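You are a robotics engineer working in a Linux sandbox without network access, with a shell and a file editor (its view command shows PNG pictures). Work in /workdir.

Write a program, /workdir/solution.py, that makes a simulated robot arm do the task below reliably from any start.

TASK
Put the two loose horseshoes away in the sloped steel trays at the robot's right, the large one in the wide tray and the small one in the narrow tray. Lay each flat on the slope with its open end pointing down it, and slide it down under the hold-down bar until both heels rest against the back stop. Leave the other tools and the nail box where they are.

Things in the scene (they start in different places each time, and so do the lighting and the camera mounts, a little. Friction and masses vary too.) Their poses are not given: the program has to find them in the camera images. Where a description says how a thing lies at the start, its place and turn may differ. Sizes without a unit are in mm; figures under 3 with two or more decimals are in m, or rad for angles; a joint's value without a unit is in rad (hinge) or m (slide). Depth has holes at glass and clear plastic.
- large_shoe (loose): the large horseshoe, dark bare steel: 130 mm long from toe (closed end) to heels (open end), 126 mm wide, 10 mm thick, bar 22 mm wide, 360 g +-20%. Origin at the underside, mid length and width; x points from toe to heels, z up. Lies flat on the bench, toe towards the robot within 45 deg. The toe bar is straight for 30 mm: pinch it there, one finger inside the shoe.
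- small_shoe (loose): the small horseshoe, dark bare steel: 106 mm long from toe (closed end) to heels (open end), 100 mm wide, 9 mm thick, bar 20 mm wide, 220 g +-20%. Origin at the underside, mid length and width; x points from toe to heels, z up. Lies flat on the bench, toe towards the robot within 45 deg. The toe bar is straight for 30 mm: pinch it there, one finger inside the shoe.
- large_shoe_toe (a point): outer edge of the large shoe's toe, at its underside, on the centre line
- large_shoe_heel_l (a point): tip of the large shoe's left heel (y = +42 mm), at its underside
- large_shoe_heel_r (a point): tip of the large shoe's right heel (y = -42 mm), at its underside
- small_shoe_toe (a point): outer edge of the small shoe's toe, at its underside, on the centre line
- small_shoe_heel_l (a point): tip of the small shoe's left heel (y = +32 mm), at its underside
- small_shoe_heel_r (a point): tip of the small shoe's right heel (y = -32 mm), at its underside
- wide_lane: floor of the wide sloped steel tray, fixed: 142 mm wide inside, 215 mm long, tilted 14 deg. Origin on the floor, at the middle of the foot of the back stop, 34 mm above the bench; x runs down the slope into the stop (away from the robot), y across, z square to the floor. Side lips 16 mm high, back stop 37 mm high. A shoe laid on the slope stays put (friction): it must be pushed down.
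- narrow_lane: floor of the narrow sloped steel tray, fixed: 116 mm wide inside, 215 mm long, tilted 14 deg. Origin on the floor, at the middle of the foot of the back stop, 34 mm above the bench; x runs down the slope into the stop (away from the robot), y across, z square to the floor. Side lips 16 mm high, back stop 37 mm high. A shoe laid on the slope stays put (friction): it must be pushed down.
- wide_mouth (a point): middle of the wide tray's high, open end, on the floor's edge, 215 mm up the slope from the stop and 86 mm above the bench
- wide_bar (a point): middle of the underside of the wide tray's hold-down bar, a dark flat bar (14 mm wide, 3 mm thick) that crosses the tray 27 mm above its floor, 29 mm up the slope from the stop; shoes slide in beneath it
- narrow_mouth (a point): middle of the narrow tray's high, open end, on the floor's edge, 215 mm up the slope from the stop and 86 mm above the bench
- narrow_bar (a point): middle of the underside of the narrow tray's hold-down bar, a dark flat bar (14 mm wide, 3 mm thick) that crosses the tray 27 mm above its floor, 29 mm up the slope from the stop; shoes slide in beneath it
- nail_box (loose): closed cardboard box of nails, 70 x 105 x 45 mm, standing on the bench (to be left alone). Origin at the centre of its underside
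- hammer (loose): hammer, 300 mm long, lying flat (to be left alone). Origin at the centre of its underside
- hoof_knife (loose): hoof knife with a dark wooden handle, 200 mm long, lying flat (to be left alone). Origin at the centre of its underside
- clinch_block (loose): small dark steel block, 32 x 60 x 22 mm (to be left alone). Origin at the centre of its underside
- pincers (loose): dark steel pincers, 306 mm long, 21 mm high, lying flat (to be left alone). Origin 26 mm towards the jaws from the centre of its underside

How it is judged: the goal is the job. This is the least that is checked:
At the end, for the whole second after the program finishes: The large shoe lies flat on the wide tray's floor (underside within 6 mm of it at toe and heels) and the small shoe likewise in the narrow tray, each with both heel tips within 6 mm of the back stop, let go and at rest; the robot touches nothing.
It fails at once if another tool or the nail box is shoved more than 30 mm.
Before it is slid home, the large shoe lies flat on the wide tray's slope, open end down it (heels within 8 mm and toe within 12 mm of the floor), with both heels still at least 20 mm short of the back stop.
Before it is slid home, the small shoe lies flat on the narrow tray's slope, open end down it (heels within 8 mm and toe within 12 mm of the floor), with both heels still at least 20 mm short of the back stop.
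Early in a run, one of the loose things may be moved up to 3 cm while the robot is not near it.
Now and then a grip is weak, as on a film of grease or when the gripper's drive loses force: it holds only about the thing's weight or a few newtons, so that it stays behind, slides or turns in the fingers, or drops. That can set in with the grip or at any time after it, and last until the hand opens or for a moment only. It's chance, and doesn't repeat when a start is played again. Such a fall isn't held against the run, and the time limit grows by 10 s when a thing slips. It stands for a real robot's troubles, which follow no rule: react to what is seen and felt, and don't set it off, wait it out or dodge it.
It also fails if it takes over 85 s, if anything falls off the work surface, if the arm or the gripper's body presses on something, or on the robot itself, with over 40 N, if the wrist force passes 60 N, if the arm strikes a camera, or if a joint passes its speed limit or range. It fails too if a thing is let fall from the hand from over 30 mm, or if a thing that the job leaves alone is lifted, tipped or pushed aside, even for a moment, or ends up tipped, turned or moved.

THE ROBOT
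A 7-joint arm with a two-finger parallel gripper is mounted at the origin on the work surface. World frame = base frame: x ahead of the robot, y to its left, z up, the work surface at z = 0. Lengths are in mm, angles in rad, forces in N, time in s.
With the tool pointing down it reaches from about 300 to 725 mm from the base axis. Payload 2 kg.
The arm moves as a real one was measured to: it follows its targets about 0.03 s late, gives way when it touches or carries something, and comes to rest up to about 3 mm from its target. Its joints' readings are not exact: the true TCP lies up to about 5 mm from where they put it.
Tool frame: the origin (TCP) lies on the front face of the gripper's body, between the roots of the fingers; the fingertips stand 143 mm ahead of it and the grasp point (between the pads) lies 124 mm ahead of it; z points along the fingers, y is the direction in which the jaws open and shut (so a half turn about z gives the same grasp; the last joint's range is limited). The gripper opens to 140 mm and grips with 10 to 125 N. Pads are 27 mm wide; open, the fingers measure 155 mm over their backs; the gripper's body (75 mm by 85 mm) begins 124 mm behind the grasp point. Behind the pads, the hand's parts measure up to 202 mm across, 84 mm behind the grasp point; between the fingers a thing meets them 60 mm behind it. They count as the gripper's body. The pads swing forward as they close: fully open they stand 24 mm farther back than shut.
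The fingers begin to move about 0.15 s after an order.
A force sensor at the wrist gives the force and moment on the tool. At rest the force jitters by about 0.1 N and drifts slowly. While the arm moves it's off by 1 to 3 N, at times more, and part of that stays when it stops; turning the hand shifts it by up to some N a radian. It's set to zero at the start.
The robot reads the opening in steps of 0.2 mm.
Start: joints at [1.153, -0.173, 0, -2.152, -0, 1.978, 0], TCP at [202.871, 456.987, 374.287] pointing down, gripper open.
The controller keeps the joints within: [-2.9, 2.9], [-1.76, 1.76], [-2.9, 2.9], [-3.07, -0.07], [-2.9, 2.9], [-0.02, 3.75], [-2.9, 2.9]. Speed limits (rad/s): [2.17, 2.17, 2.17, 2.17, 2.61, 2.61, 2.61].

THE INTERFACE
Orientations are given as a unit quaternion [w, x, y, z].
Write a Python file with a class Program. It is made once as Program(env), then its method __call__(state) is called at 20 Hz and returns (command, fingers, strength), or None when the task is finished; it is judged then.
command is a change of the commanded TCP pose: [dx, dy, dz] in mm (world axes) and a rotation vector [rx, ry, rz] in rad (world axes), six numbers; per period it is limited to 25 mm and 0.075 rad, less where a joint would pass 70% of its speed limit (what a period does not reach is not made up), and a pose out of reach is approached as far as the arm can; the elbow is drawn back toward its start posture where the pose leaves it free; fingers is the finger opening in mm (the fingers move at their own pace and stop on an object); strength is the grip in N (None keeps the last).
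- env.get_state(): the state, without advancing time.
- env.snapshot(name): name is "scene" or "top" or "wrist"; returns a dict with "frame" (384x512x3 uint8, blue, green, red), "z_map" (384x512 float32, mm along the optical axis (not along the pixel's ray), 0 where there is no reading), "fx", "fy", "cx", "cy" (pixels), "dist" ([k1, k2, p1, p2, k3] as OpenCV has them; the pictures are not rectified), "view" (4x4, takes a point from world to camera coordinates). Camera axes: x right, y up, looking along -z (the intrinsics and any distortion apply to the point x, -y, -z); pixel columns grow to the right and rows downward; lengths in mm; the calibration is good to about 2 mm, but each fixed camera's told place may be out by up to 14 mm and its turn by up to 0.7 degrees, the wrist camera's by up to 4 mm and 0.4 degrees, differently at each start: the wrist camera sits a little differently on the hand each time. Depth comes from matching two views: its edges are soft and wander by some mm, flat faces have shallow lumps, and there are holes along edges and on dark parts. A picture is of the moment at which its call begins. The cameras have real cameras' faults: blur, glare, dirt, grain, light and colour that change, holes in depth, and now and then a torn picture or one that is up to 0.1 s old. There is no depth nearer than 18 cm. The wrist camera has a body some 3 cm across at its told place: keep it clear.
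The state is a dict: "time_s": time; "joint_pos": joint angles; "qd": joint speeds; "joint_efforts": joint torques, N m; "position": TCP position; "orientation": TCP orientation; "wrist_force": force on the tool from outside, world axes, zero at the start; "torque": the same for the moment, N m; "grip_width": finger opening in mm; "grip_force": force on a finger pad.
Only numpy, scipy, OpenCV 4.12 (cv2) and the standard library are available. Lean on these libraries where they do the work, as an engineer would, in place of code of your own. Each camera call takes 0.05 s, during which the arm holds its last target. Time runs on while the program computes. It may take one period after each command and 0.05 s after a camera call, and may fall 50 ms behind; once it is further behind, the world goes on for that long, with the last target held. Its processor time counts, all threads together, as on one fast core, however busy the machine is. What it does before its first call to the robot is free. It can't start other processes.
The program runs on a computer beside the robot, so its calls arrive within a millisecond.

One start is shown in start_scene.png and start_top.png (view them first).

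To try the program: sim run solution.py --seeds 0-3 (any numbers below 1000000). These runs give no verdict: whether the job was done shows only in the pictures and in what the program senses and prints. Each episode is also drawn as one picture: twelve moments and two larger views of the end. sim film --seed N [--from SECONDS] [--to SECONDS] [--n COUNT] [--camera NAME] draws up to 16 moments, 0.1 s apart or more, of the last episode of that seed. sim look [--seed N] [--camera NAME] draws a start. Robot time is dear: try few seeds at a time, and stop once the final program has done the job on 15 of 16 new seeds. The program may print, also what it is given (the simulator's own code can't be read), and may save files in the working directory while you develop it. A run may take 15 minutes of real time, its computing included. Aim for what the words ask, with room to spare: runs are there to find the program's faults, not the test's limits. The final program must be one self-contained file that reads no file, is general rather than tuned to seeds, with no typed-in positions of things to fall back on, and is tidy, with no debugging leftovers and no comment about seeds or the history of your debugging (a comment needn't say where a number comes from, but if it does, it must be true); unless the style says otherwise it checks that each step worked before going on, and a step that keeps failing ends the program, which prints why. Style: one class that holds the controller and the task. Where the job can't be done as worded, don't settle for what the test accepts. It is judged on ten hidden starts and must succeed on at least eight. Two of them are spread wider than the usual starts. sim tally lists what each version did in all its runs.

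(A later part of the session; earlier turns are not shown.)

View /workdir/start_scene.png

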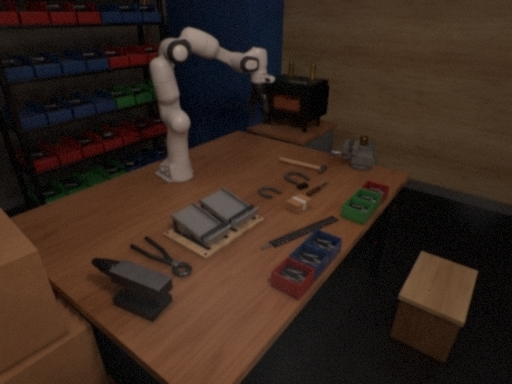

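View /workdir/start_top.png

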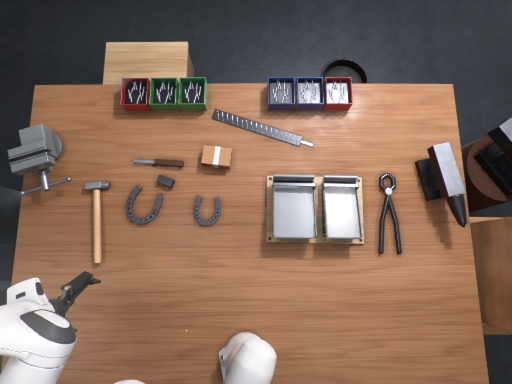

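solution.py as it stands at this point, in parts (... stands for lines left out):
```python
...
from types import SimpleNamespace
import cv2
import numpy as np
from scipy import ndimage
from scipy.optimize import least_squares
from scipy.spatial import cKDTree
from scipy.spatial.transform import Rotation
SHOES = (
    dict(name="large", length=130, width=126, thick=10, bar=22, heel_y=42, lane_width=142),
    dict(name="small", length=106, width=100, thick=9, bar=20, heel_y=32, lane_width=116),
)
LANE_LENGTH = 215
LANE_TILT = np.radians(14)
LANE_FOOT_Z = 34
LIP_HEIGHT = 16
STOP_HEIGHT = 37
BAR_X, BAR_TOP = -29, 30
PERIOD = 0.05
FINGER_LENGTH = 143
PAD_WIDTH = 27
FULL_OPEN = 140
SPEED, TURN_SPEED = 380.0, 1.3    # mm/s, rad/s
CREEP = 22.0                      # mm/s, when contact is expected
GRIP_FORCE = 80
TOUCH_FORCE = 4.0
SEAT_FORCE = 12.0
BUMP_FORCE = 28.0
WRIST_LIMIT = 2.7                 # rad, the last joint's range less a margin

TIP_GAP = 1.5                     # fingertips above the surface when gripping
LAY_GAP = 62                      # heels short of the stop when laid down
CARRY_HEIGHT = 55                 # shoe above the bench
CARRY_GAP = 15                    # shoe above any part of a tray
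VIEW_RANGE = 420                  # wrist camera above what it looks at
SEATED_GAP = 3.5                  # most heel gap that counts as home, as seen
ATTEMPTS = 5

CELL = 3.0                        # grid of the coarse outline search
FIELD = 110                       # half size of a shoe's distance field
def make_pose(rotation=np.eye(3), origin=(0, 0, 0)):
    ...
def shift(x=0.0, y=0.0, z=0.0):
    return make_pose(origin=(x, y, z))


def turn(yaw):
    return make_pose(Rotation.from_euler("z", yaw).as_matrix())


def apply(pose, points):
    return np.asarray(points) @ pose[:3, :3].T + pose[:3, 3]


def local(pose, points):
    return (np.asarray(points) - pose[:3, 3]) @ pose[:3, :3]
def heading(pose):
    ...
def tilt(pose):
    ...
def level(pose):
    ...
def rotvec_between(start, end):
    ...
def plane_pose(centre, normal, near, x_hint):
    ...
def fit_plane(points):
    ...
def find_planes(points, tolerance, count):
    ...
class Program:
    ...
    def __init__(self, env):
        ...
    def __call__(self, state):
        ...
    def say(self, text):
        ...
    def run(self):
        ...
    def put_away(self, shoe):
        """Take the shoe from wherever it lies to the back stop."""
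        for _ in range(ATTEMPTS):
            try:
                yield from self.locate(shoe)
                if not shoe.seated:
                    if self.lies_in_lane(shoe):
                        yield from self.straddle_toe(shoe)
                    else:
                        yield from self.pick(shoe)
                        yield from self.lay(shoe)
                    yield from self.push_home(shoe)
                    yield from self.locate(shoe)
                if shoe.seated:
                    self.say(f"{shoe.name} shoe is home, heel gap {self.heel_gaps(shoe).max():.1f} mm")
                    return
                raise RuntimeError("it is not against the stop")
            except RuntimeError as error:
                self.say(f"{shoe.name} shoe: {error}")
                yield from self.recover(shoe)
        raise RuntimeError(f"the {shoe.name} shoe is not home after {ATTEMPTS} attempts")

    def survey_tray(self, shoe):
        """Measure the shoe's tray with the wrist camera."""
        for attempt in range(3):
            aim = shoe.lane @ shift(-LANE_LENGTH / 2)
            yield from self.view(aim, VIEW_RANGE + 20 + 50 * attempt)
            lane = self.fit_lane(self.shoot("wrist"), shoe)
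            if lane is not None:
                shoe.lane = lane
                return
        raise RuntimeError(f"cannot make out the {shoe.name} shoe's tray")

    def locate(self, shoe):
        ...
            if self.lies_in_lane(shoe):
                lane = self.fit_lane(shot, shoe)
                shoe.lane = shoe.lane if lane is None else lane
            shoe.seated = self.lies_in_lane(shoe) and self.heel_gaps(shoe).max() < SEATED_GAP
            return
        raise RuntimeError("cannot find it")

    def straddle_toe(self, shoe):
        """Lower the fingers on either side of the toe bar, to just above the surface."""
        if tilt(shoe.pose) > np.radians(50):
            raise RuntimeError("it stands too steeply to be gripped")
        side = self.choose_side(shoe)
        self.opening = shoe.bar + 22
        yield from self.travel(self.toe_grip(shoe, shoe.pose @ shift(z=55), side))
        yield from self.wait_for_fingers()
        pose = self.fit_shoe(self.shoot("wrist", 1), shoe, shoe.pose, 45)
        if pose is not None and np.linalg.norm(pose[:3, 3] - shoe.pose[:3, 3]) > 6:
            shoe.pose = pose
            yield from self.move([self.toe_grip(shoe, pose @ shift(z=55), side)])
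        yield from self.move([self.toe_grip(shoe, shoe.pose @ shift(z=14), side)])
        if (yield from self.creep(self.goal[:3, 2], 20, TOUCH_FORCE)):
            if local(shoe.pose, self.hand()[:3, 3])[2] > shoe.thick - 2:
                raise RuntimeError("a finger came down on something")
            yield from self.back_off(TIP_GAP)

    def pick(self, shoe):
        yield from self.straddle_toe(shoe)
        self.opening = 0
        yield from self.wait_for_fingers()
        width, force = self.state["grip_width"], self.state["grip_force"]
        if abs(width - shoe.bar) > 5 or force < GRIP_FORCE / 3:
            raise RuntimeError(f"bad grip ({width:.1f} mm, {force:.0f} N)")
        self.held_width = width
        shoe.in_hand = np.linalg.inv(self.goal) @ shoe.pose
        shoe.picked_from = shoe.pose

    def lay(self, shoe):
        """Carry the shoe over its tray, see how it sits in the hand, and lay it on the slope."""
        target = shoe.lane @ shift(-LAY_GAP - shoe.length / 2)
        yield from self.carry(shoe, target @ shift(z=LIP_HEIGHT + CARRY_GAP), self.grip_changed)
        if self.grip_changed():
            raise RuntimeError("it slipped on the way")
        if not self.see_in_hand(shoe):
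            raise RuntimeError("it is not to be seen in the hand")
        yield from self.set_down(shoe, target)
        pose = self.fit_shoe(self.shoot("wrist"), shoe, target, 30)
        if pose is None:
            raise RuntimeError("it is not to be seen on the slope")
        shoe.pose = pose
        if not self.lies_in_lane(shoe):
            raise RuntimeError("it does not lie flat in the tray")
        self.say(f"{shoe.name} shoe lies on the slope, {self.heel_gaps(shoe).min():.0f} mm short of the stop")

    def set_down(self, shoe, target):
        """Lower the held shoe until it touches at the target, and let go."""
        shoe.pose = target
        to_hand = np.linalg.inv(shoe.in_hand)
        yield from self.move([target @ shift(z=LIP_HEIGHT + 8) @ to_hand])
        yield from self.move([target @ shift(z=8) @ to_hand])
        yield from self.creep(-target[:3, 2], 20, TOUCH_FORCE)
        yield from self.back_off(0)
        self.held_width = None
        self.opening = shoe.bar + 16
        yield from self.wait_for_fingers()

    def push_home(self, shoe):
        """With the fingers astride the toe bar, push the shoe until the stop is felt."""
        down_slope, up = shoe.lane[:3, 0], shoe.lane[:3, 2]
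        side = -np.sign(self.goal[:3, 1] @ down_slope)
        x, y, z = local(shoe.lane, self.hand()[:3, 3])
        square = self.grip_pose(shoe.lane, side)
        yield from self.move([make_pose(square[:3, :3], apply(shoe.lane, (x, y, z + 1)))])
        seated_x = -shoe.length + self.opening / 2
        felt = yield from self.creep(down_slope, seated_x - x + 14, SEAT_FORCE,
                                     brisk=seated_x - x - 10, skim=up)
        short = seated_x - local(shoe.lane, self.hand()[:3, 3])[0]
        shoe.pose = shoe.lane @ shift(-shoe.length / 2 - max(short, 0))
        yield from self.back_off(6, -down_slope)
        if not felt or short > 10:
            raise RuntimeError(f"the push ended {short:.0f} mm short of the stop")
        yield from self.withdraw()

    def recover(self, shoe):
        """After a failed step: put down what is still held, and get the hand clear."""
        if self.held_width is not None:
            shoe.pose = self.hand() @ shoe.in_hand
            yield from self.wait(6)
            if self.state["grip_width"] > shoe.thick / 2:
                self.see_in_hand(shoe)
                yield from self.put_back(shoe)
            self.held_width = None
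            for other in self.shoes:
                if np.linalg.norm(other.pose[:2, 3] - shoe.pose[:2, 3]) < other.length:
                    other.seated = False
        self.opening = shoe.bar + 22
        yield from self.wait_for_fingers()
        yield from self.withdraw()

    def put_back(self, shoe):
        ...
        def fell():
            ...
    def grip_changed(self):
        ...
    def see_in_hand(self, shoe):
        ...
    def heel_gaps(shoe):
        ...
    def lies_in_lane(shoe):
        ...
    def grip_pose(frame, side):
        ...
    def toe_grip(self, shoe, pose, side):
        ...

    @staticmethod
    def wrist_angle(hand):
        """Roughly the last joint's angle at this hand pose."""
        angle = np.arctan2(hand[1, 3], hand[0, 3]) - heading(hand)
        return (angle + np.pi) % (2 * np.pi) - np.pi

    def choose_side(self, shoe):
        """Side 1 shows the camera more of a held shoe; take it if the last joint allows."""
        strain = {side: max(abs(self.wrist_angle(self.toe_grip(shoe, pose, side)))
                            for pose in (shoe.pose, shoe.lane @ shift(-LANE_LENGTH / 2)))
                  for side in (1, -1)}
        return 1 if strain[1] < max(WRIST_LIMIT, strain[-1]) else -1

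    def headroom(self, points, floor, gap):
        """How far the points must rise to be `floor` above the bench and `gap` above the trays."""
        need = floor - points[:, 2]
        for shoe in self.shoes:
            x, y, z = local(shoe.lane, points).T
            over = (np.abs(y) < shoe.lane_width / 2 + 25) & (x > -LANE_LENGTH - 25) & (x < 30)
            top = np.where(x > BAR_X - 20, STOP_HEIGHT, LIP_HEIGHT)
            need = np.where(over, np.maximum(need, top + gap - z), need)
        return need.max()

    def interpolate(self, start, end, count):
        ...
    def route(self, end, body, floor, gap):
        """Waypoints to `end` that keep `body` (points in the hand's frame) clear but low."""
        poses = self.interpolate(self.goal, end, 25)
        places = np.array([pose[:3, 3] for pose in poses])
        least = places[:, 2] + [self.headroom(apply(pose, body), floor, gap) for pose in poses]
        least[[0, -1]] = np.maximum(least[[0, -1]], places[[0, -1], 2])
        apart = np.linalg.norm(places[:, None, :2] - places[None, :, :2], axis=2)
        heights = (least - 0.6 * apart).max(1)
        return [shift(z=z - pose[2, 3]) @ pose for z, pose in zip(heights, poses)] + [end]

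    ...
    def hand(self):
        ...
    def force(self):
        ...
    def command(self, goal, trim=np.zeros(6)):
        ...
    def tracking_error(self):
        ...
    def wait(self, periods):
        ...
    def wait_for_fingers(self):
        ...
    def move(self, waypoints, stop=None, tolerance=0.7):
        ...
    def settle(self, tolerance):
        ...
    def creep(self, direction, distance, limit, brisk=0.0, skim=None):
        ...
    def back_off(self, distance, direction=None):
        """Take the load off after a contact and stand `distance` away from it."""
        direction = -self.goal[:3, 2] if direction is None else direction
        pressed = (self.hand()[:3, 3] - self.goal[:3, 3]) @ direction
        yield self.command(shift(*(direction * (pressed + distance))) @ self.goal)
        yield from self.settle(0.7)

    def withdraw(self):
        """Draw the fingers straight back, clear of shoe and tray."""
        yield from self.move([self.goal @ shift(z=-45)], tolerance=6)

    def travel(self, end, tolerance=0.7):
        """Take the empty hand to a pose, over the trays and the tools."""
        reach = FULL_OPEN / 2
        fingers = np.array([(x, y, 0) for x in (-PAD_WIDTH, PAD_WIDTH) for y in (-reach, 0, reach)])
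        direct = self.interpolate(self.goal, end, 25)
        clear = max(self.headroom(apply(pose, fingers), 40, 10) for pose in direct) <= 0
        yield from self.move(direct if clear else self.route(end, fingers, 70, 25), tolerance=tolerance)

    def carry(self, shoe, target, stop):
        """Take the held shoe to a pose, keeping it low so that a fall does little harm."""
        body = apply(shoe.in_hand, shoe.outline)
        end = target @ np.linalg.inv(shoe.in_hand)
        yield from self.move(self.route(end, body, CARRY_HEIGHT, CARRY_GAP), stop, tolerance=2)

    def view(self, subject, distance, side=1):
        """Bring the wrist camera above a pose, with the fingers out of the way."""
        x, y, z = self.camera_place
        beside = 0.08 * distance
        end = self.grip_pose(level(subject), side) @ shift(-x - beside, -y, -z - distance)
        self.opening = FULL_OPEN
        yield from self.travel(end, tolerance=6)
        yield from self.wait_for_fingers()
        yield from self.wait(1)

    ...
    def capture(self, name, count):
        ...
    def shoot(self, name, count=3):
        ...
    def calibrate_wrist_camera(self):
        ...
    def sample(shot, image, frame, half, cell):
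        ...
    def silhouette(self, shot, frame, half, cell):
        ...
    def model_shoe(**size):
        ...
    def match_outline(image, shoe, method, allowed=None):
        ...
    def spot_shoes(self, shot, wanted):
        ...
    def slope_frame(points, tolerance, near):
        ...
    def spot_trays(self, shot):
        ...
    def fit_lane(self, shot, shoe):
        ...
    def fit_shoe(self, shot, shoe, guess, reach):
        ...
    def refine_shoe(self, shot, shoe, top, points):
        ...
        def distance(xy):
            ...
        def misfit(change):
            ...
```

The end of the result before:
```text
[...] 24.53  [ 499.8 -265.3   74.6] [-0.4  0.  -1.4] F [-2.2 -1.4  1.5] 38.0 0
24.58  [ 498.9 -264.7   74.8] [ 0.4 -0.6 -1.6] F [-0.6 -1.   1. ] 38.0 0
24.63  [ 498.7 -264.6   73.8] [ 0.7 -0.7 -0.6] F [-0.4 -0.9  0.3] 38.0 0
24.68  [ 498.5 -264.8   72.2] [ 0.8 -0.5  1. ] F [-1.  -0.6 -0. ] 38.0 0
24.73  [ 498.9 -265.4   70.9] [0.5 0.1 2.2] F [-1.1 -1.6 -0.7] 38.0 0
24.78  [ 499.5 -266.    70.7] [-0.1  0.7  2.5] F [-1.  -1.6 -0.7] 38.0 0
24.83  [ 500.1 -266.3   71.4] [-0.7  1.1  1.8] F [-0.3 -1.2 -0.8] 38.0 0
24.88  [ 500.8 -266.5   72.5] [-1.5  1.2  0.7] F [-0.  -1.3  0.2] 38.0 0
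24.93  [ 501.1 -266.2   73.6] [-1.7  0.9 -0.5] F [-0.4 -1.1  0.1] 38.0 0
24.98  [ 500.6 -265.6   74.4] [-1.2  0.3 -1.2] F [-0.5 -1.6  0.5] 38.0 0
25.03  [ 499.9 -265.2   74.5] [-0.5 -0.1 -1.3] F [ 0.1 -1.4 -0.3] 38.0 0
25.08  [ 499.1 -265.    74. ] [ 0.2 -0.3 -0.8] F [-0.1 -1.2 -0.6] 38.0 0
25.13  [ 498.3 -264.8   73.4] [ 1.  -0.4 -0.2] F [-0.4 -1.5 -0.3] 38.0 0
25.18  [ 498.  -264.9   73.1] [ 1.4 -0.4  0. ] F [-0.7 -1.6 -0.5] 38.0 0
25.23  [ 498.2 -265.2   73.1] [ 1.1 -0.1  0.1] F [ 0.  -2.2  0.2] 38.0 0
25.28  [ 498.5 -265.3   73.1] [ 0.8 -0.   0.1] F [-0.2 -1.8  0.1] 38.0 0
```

```bash
cd /workdir; cat > dev/ed1.py <<'E'
s=open('solution.py').read()
def rep(a,b):
    global s
    assert s.count(a)==1,(s.count(a),a); s=s.replace(a,b)
def between(a,b,new):
    global s
    i=s.index(a);j=s.index(b,i);s=s[:i]+new+s[j:]
rep('''SEAT_FORCE = 12.0
BUMP_FORCE = 28.0
WRIST_LIMIT = 2.7                 # rad, the last joint's range less a margin

TIP_GAP = 1.5                     # fingertips above the surface when gripping
''','''SEAT_FORCE = 11.0
BUMP_FORCE = 22.0
WRIST_LIMIT = 2.5                 # rad, the last joint's range less a margin
TRIM_GAIN = 0.12                  # per period; low, or the arm rings
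SMOOTHING = np.convolve(np.ones(9) / 9, np.ones(3) / 3)   # spans one swing of the arm's ringing

GRIP_LIFT = 3.0                   # fingertips above the surface; they swing forward as they close
PUSH_LIFT = 2.0                   # fingertips above the tray's floor while pushing
''')
rep('''                    yield from self.push_home(shoe)
''','''                    yield from self.push_home(shoe)
''')
rep('''astride the toe bar, push''','''astride the toe bar, push''')
between('    def straddle_toe','    def lay(','''    def straddle_toe(self, shoe):
        """Bring the fingers just over the toe bar, one on either side of it."""
        if tilt(shoe.pose) > np.radians(50):
            raise RuntimeError("it stands too steeply to be gripped")
        side = self.choose_side(shoe)
        self.opening = shoe.bar + 22
        yield from self.travel(self.toe_grip(shoe, shoe.pose @ shift(z=55), side))
        yield from self.wait_for_fingers()
        pose = self.fit_shoe(self.shoot("wrist", 1), shoe, shoe.pose, 45)
        if pose is not None and np.linalg.norm(pose[:3, 3] - shoe.pose[:3, 3]) > 4:
            shoe.pose = pose
            yield from self.move([self.toe_grip(shoe, pose @ shift(z=55), side)])
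        yield from self.move([self.toe_grip(shoe, shoe.pose @ shift(z=shoe.thick + 3), side)], tolerance=1)

    def feel_surface(self, shoe, lift):
        """Lower the open fingers to the surface under the shoe, then raise them by `lift`."""
        height = local(shoe.pose, self.hand()[:3, 3])[2]
        if (yield from self.creep(self.goal[:3, 2], height + 9, TOUCH_FORCE)):
            if local(shoe.pose, self.hand()[:3, 3])[2] > shoe.thick - 2:
                raise RuntimeError("a finger came down on something")
            yield from self.back_off(lift)

    def pick(self, shoe):
        yield from self.straddle_toe(shoe)
        yield from self.feel_surface(shoe, GRIP_LIFT)
        for self.opening in np.linspace(self.opening, shoe.bar - 4, 7):
            yield from self.wait(1)
        self.opening = 0
        yield from self.wait_for_fingers()
        width, force = self.state["grip_width"], self.state["grip_force"]
        if not -8 < width - shoe.bar < 4 or force < GRIP_FORCE / 3:
            raise RuntimeError(f"bad grip ({width:.1f} mm, {force:.0f} N)")
        self.held_width = width
        shoe.in_hand = np.linalg.inv(self.hand()) @ shoe.pose
        shoe.picked_from = shoe.pose

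''')
between('    def set_down','    def recover','''    def set_down(self, shoe, target):
        """Lower the held shoe until it touches at the target, and let go."""
        shoe.pose = target
        yield from self.move([target @ shift(z=LIP_HEIGHT + 6) @ np.linalg.inv(shoe.in_hand)])
        touched = yield from self.creep(-target[:3, 2], LIP_HEIGHT + 22, TOUCH_FORCE + 1, brisk=12)
        if not touched:
            self.say(f"felt nothing under the {shoe.name} shoe")
        self.held_width = None
        self.opening = shoe.bar + 16
        yield from self.wait_for_fingers()

    def push_home(self, shoe):
        """With the fingers astride the toe bar, push the shoe until the stop is felt."""
        down_slope = shoe.lane[:3, 0]
        square = make_pose(self.grip_pose(shoe.lane, self.side_held(shoe.lane))[:3, :3], self.hand()[:3, 3])
        if np.linalg.norm(rotvec_between(self.goal, square)) > 0.03:
            yield from self.move([square @ shift(z=-3)])
        yield from self.feel_surface(shoe, PUSH_LIFT)

        def short_of_stop():
            return self.opening / 2 - shoe.length - local(shoe.lane, self.hand()[:3, 3])[0]

        way = short_of_stop()
        felt = yield from self.creep(down_slope, way + 25, SEAT_FORCE, brisk=way - 8)
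        short = short_of_stop()
        shoe.pose = shoe.lane @ shift(-shoe.length / 2 - max(short, 0))
        yield from self.back_off(6, -down_slope, tolerance=3)
        if not felt or short > 10:
            raise RuntimeError(f"the push did not end at the stop ({short:.0f} mm short)")
        yield from self.withdraw()

''')
rep("yield from self.wait(6)","yield from self.wait(10)")
between('    def choose_side','    def headroom','''    def side_held(self, frame):
        """Which of the two half turns in a work frame is nearer to the hand's present one."""
        return -1 if self.goal[:3, 1] @ frame[:3, 0] > 0 else 1

    def choose_side(self, shoe):
        """The half turn that lets the last joint reach both shoe and tray; the present one if it does."""
        strain = {side: max(abs(self.wrist_angle(self.toe_grip(shoe, pose, side)))
                            for pose in (shoe.pose, shoe.lane @ shift(-LANE_LENGTH / 2)))
                  for side in (1, -1)}
        side = self.side_held(shoe.pose)
        return side if strain[side] < max(WRIST_LIMIT, strain[-side]) else -side

''')
rep("heights = (least - 0.6 * apart).max(1)","heights = (least - 0.6 * np.maximum(apart - 45, 0)).max(1)")
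between('    def move(','    def withdraw','''    def timetable(self, waypoints):
        """One row (place, quaternion) a period along the waypoints, smoothed, slow at sharp corners."""
        poses = [self.goal] + list(waypoints)
        places = np.array([pose[:3, 3] for pose in poses])
        quats = Rotation.from_matrix([pose[:3, :3] for pose in poses]).as_quat()
        quats[1:] *= np.cumprod(np.sign((quats[1:] * quats[:-1]).sum(1)))[:, None]
        rows, times, previous = [np.r_[places[0], quats[0]]], [0.0], np.zeros(3)
        for place, quat in zip(places[1:], quats[1:]):
            leg, angle = place - rows[-1][:3], 2 * np.linalg.norm(quat - rows[-1][3:])
            sizes = np.linalg.norm(leg) * np.linalg.norm(previous)
            if sizes > 20 and leg @ previous < 0.6 * sizes:
                rows.append(rows[-1])
                times.append(times[-1] + 0.28)
            rows.append(np.r_[place, quat])
            times.append(times[-1] + np.hypot(np.linalg.norm(leg) / SPEED, angle / TURN_SPEED) + 1e-6)
            previous = leg
        ticks = np.arange(2 - len(SMOOTHING), times[-1] / PERIOD + len(SMOOTHING)) * PERIOD
        return np.array([np.convolve(np.interp(ticks, times, column), SMOOTHING, "valid")
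                         for column in np.transpose(rows)]).T

    def move(self, waypoints, stop=None, tolerance=1.5):
        """Follow the waypoints and settle; brake and return early if `stop()` becomes true."""
        rows = self.timetable(waypoints)
        at_rest = self.force()
        for index, row in enumerate(rows):
            if np.linalg.norm(self.force() - at_rest) > BUMP_FORCE:
                yield self.command(self.hand())
                raise RuntimeError("the hand bumped into something")
            yield self.command(row_pose(row))
            if stop and stop():
                ahead = rows[min(index + 2, len(rows) - 1)]
                for share in (0.4, 0.7, 0.9, 1):
                    yield self.command(row_pose(row + share * (ahead - row)))
                return
        yield from self.settle(tolerance)

    def settle(self, tolerance):
        """Wait for the arm to come to rest, and trim its resting error away."""
        at_rest = self.force()
        for _ in range(20):
            there = np.linalg.norm(self.goal[:3, 3] - self.hand()[:3, 3]) < tolerance
            calm = np.abs(self.state["qd"]).max() < 0.015 + 0.005 * tolerance
            if (there and calm) or np.linalg.norm(self.force() - at_rest) > SEAT_FORCE:
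                return
            yield self.command(self.goal, TRIM_GAIN * self.tracking_error() * (not there))

    def creep(self, direction, distance, limit, brisk=0.0):
        """Advance slowly (the first `brisk` mm less so) until a force over `limit` opposes the hand."""
        at_rest, gone, speed = self.force(), 0.0, 0.0
        while gone < distance:
            if (at_rest - self.force()) @ direction > limit:
                return True
            speed += 0.3 * (CREEP * (2.3 if gone < brisk else 1) - speed)
            gone += speed * PERIOD
            error = self.goal[:3, 3] - self.hand()[:3, 3]
            trim = np.r_[TRIM_GAIN * (error - direction * (error @ direction)), 0, 0, 0]
            yield self.command(shift(*(speed * PERIOD * direction)) @ self.goal, trim)
        return False

    def back_off(self, distance, direction=None, tolerance=0.8):
        """Take the load off after a contact and stand `distance` away from it."""
        direction = -self.goal[:3, 2] if direction is None else direction
        pressed = (self.hand()[:3, 3] - self.goal[:3, 3]) @ direction
        for _ in range(4):
            yield self.command(shift(*(direction * (pressed + distance) / 4)) @ self.goal)
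        yield from self.settle(tolerance)

''')
rep("def travel(self, end, tolerance=0.7):","def travel(self, end, tolerance=2):")
rep("stop, tolerance=2)","stop, tolerance=6)")
rep("def view(self, subject, distance, side=1):","def view(self, subject, distance, side):")
rep("VIEW_RANGE + 20 + 50 * attempt)","VIEW_RANGE + 20 + 50 * attempt, 1)")
rep('''def apply(pose''','''def row_pose(row):
    return make_pose(Rotation.from_quat(row[3:]).as_matrix(), row[:3])


def apply(pose''')
open('solution.py','w').write(s)
E
python3 dev/ed1.py; python3 dev/mk.py; sim run dev/trial.py --seeds 1-3
```

```text
seed 1: ran (49.4 s, 3.1 s of it while the program computed)
  peaks (forces smoothed over 0.04 s; joint_speed as a share of its limit): {'wrist_N': 12.4, 'joint_speed': 0.54}
  printed:
      5.1 s    [1] lane [625.6 -60.8  34.2] yaw 4.3 tilt 14.0 | vs guess [ 0.2 -6.4  0.3] yaw -0.8 tilt 0.2
      7.3 s    [2] lane [ 640.2 -231.5   34.2] yaw 4.0 tilt 14.0 | vs guess [-0.7 -5.3  0.1] yaw -1.1 tilt 0.3
      9.2 s    [3] small [464.8 138.7   0.1] yaw 40.5 tilt 0.1 | vs guess [-1.4 -5.8  0.1] yaw -1.5 tilt 0.1
     11.2 s    [4] small [464.9 138.7   0.1] yaw 40.5 tilt 0.0 | vs guess [ 0. -0.  0.] yaw 0.1 tilt 0.1
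     13.6 s    creep True at [431.9 110.8   1.1] F [-5.3  0.2 16.8]
     16.8 s    [5] small [520.6 -68.5  88.9] yaw 4.2 tilt 14.4 | vs guess [-0.8  0.3 -1.6] yaw -0.2 tilt 0.4
     19.4 s    creep True at [474.8 -73.1  78.8] F [-0.3  0.9  8.1]
     19.9 s    [6] small [515.3 -69.4  62.1] yaw 5.7 tilt 14.0 | vs guess [ 1.  -0.2  0.3] yaw 1.3 tilt 0.2
     19.9 s  small shoe lies on the slope, 60 mm short of the stop
     20.7 s    creep True at [474.5 -73.2  75. ] F [-0.2  0.6  7.3]
     23.3 s    creep True at [542.1 -67.9  59.5] F [-12.1   0.4   6.2]
     25.6 s    [7] small [575.7 -64.3  46.8] yaw 4.6 tilt 14.1 | vs guess [1.4 0.3 0.1] yaw 0.2 tilt 0.1
     25.6 s    [7] lane [626.  -60.9  34.3] yaw 4.2 tilt 13.9 | vs guess [ 0.4 -0.1  0.1] yaw -0.1 tilt 0.0
     25.6 s  small shoe is home, heel gap -0.9 mm
     29.7 s    [8] large [567.9 299.6   0. ] yaw -50.2 tilt 0.1 | vs guess [ 12.3 -13.9   0. ] yaw -2.2 tilt 0.1
     31.8 s    [9] large [568.5 300.    0.1] yaw -49.1 tilt 0.1 | vs guess [0.1 0.8 0. ] yaw 1.0 tilt 0.1
     33.6 s    creep True at [533.4 341.2   2.5] F [-1.8 -0.6  8.6]
     38.9 s    [10] large [ 524.8 -236.8   91.9] yaw 3.2 tilt 14.7 | vs guess [ 1.3  1.4 -0.6] yaw -0.9 tilt 0.6
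     41.6 s    creep True at [ 465.1 -245.2   85. ] F [0.1 1.5 6.8]
     42.0 s    [11] large [ 517.9 -241.1   65. ] yaw 6.4 tilt 14.1 | vs guess [ 0.6 -1.   0.3] yaw 2.3 tilt 0.1
     42.0 s  large shoe lies on the slope, 60 mm short of the stop
     42.7 s    creep True at [ 464.1 -245.4   81.6] F [ 0.9  2.8 20. ]
     45.6 s    creep True at [ 533.5 -240.1   66.6] F [-10.1  -0.6   7.7]
     47.8 s    [12] large [ 577.2 -234.1   50. ] yaw 4.8 tilt 13.9 | vs guess [0.8 1.8 0.1] yaw 0.8 tilt 0.2
     47.8 s    [12] lane [ 641.6 -232.2   33.9] yaw 3.8 tilt 14.0 | vs guess [ 1.4 -0.8  0.1] yaw -0.2 tilt 0.1
     47.8 s  large shoe is home, heel gap 2.1 mm
     47.8 s  both shoes are home
    log 1 fix [-1.3 -2.1  0. ] q7 [-2.   1.4]
seed 2: ran (66.43 s, 3.78 s of it while the program computed)
  peaks (forces smoothed over 0.04 s; joint_speed as a share of its limit): {'wrist_N': 11.82, 'joint_speed': 0.5}
  printed:
      5.6 s    [1] lane [ 620.8 -251.8   34.3] yaw -21.7 tilt 13.9 | vs guess [-9.3  1.1 -2.1] yaw 0.1 tilt 0.1
      7.8 s    [2] lane [ 559.3 -410.1   34.2] yaw -21.7 tilt 14.0 | vs guess [-7.9  2.3 -1.8] yaw -0.0 tilt 0.1
     10.8 s    [3] large [587.1  49.3  -0. ] yaw 15.7 tilt 0.0 | vs guess [-2.4  5.3 -0. ] yaw -2.3 tilt 0.0
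     12.8 s    [4] large [586.8  48.7   0. ] yaw 16.8 tilt 0.0 | vs guess [-0.4 -0.6  0. ] yaw 1.1 tilt 0.0
     14.8 s    creep True at [535.5  34.6   1.7] F [-2.2 -0.   6.3]
     19.4 s    [5] large [ 451.1 -365.7   90.4] yaw -20.0 tilt 14.6 | vs guess [-0.6 -0.2 -1.8] yaw 1.5 tilt 0.7
     22.2 s    creep True at [ 398.6 -344.3   84.8] F [0.3 0.9 7.8]
     22.6 s    [6] large [ 446.  -364.4   64.8] yaw -21.2 tilt 14.0 | vs guess [1.1 0.4 0.3] yaw 0.5 tilt 0.1
     22.6 s  large shoe lies on the slope, 61 mm short of the stop
     23.4 s    creep True at [ 397.6 -344.1   81.2] F [ 1.8  1.2 17.5]
     25.9 s    creep True at [ 459.9 -369.8   66.2] F [-11.1   2.6   5.4]
     28.3 s    [7] large [ 499.6 -387.9   50.1] yaw -23.9 tilt 14.0 | vs guess [ 0.2 -1.5  0.1] yaw -2.1 tilt 0.0
     28.3 s    [7] lane [ 559.8 -410.1   34.2] yaw -21.7 tilt 13.9 | vs guess [0.5 0.2 0.2] yaw 0.0 tilt 0.0
     28.3 s  large shoe is home, heel gap 2.7 mm
     33.3 s    [8] small [448.9 357.4   0.1] yaw -32.3 tilt 0.0 | vs guess [-12.5  31.4   0.1] yaw -2.3 tilt 0.0
     35.4 s    [9] small [449.3 357.7   0. ] yaw -32.0 tilt 0.1 | vs guess [ 0.2  0.4 -0. ] yaw 0.3 tilt 0.1
     38.0 s    creep True at [412.6 380.4   2.1] F [-3.4 -3.3 11.8]
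     40.5 s  small shoe: it slipped on the way
     41.1 s    [10] small [474.9 147.6  53.2] yaw -29.1 tilt 12.5 | vs guess [-0.7  0.1 -7.5] yaw -0.6 tilt 7.3
     45.4 s    creep True at [411.3 381.2   8.3] F [-5.2 -2.5 13.3]
     47.7 s    [11] small [446.9 358.1   0. ] yaw -31.1 tilt 0.2 | vs guess [-2.1 -0.5 -0.1] yaw 1.1 tilt 0.2
     48.8 s    [12] small [447.2 358.2   0. ] yaw -31.6 tilt 0.1 | vs guess [0.3 0.2 0. ] yaw -0.4 tilt 0.2
     50.6 s    creep True at [409.9 380.4   2.2] F [-2.1 -3.6 15. ]
     55.8 s    [13] small [ 525.  -213.1   89.1] yaw -23.0 tilt 14.4 | vs guess [ 1.6  0.  -1.2] yaw -1.3 tilt 0.5
     58.6 s    creep True at [ 478.  -195.4   79.9] F [0.4 0.7 6.6]
     59.0 s    [14] small [ 516.5 -210.1   62.4] yaw -20.9 tilt 14.0 | vs guess [-0.8  0.2  0.2] yaw 0.8 tilt 0.1
     59.0 s  small shoe lies on the slope, 62 mm short of the stop
     59.8 s    creep True at [ 477.5 -195.2   76.1] F [ 0.9  0.1 11.7]
     62.6 s    creep True at [ 543.3 -220.4   60.4] F [-10.2   5.5   5.4]
     64.9 s    [15] small [ 574.7 -230.2   47. ] yaw -21.8 tilt 13.9 | vs guess [0.6 3.  0.1] yaw -0.1 tilt 0.1
     64.9 s    [15] lane [ 622.5 -251.3   33.9] yaw -21.3 tilt 13.9 | vs guess [1.4 1.1 0. ] yaw 0.4 tilt 0.1
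     64.9 s  small shoe is home, heel gap 1.1 mm
     64.9 s  both shoes are home
    log 3 fix [-2.5  1.5  0. ] q7 [-1.6  1.5]
seed 3: ran (54.52 s, 3.37 s of it while the program computed)
  peaks (forces smoothed over 0.04 s; joint_speed as a share of its limit): {'wrist_N': 11.67, 'joint_speed': 0.51}
  printed:
      5.3 s    [1] lane [ 642.3 -137.8   34.5] yaw -6.8 tilt 13.9 | vs guess [-3.6 -3.3 -0.4] yaw -1.7 tilt 0.4
      7.5 s    [2] lane [ 628.8 -309.2   34.4] yaw -7.4 tilt 14.0 | vs guess [-2.2 -5.7 -0.1] yaw -2.3 tilt 0.6
     10.4 s    [3] small [450.8  88.1   0.1] yaw -35.4 tilt 0.1 | vs guess [-4.2  2.   0.1] yaw 0.6 tilt 0.1
     12.4 s    [4] small [451.4  87.8   0.2] yaw -35.0 tilt 0.1 | vs guess [0.7 0.1 0. ] yaw 0.3 tilt 0.1
     15.2 s    creep True at [416.1 112.9   1. ] F [-3.2 -1.   9.6]
     19.7 s    [5] small [ 537.9 -124.2   88.8] yaw -7.1 tilt 14.6 | vs guess [ 0.3  0.6 -1.6] yaw -0.4 tilt 0.5
     22.5 s    creep True at [ 491.  -120.7   79.3] F [-0.2 -0.3  2.9]
     22.9 s    [6] small [ 532.1 -124.6   62.5] yaw -5.6 tilt 14.1 | vs guess [0.5 0.1 0.4] yaw 1.2 tilt 0.2
     22.9 s  small shoe lies on the slope, 61 mm short of the stop
     23.9 s    creep True at [ 490.5 -120.7   75.5] F [0.4 0.1 7.3]
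     26.4 s    creep True at [ 558.5 -128.7   60.2] F [-10.4   1.    5.1]
     28.8 s    [7] small [ 592.1 -131.2   47.2] yaw -5.6 tilt 13.9 | vs guess [0.9 0.6 0.1] yaw 1.1 tilt 0.1
     28.8 s    [7] lane [ 642.7 -137.    34.5] yaw -6.4 tilt 13.9 | vs guess [0.3 0.8 0.1] yaw 0.3 tilt 0.1
     28.8 s  small shoe is home, heel gap -0.1 mm
     32.0 s    [8] large [507.8 368.7   0.2] yaw -15.1 tilt 0.0 | vs guess [-18.    2.    0.2] yaw -3.1 tilt 0.0
     36.1 s    [9] large [507.7 368.5   0.1] yaw -13.6 tilt 0.1 | vs guess [-0.1 -0.3 -0. ] yaw 1.4 tilt 0.1
     38.8 s    creep True at [455.6 382.7   2.2] F [-4.1 -3.2 20.5]
     44.2 s    [10] large [ 515.3 -293.4   91.1] yaw -6.4 tilt 14.7 | vs guess [ 2.1 -0.2 -0.8] yaw 0.9 tilt 0.7
     46.8 s    creep True at [ 454.1 -284.8   85. ] F [-0.   0.6  1.7]
     47.2 s    [11] large [ 506.1 -293.3   65.4] yaw -6.5 tilt 14.1 | vs guess [-0.6 -0.   0.2] yaw 0.8 tilt 0.2
     47.2 s  large shoe lies on the slope, 62 mm short of the stop
     47.9 s    creep True at [ 453.2 -284.9   81.8] F [0.3 1.7 7. ]
     50.7 s    creep True at [ 522.3 -294.5   66.6] F [-10.7  -0.3   5.8]
     53.1 s    [12] large [ 565.2 -300.3   50.3] yaw -8.0 tilt 14.0 | vs guess [-0.1  0.7 -0.1] yaw -0.6 tilt 0.1
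     53.1 s    [12] lane [ 629.1 -308.9   34.2] yaw -7.1 tilt 14.0 | vs guess [ 0.3  0.4 -0.2] yaw 0.3 tilt 0.0
     53.1 s  large shoe is home, heel gap 2.0 mm
     53.1 s  both shoes are home
    log 2 fix [0.1 0.1 0. ] q7 [-2.   2.5]
seed 1 drawn, picture: /workdir/pics/film_5_1.png
seed 2 drawn, picture: /workdir/pics/film_5_2.png
seed 3 drawn, picture: /workdir/pics/film_5_3.png
3 run
```

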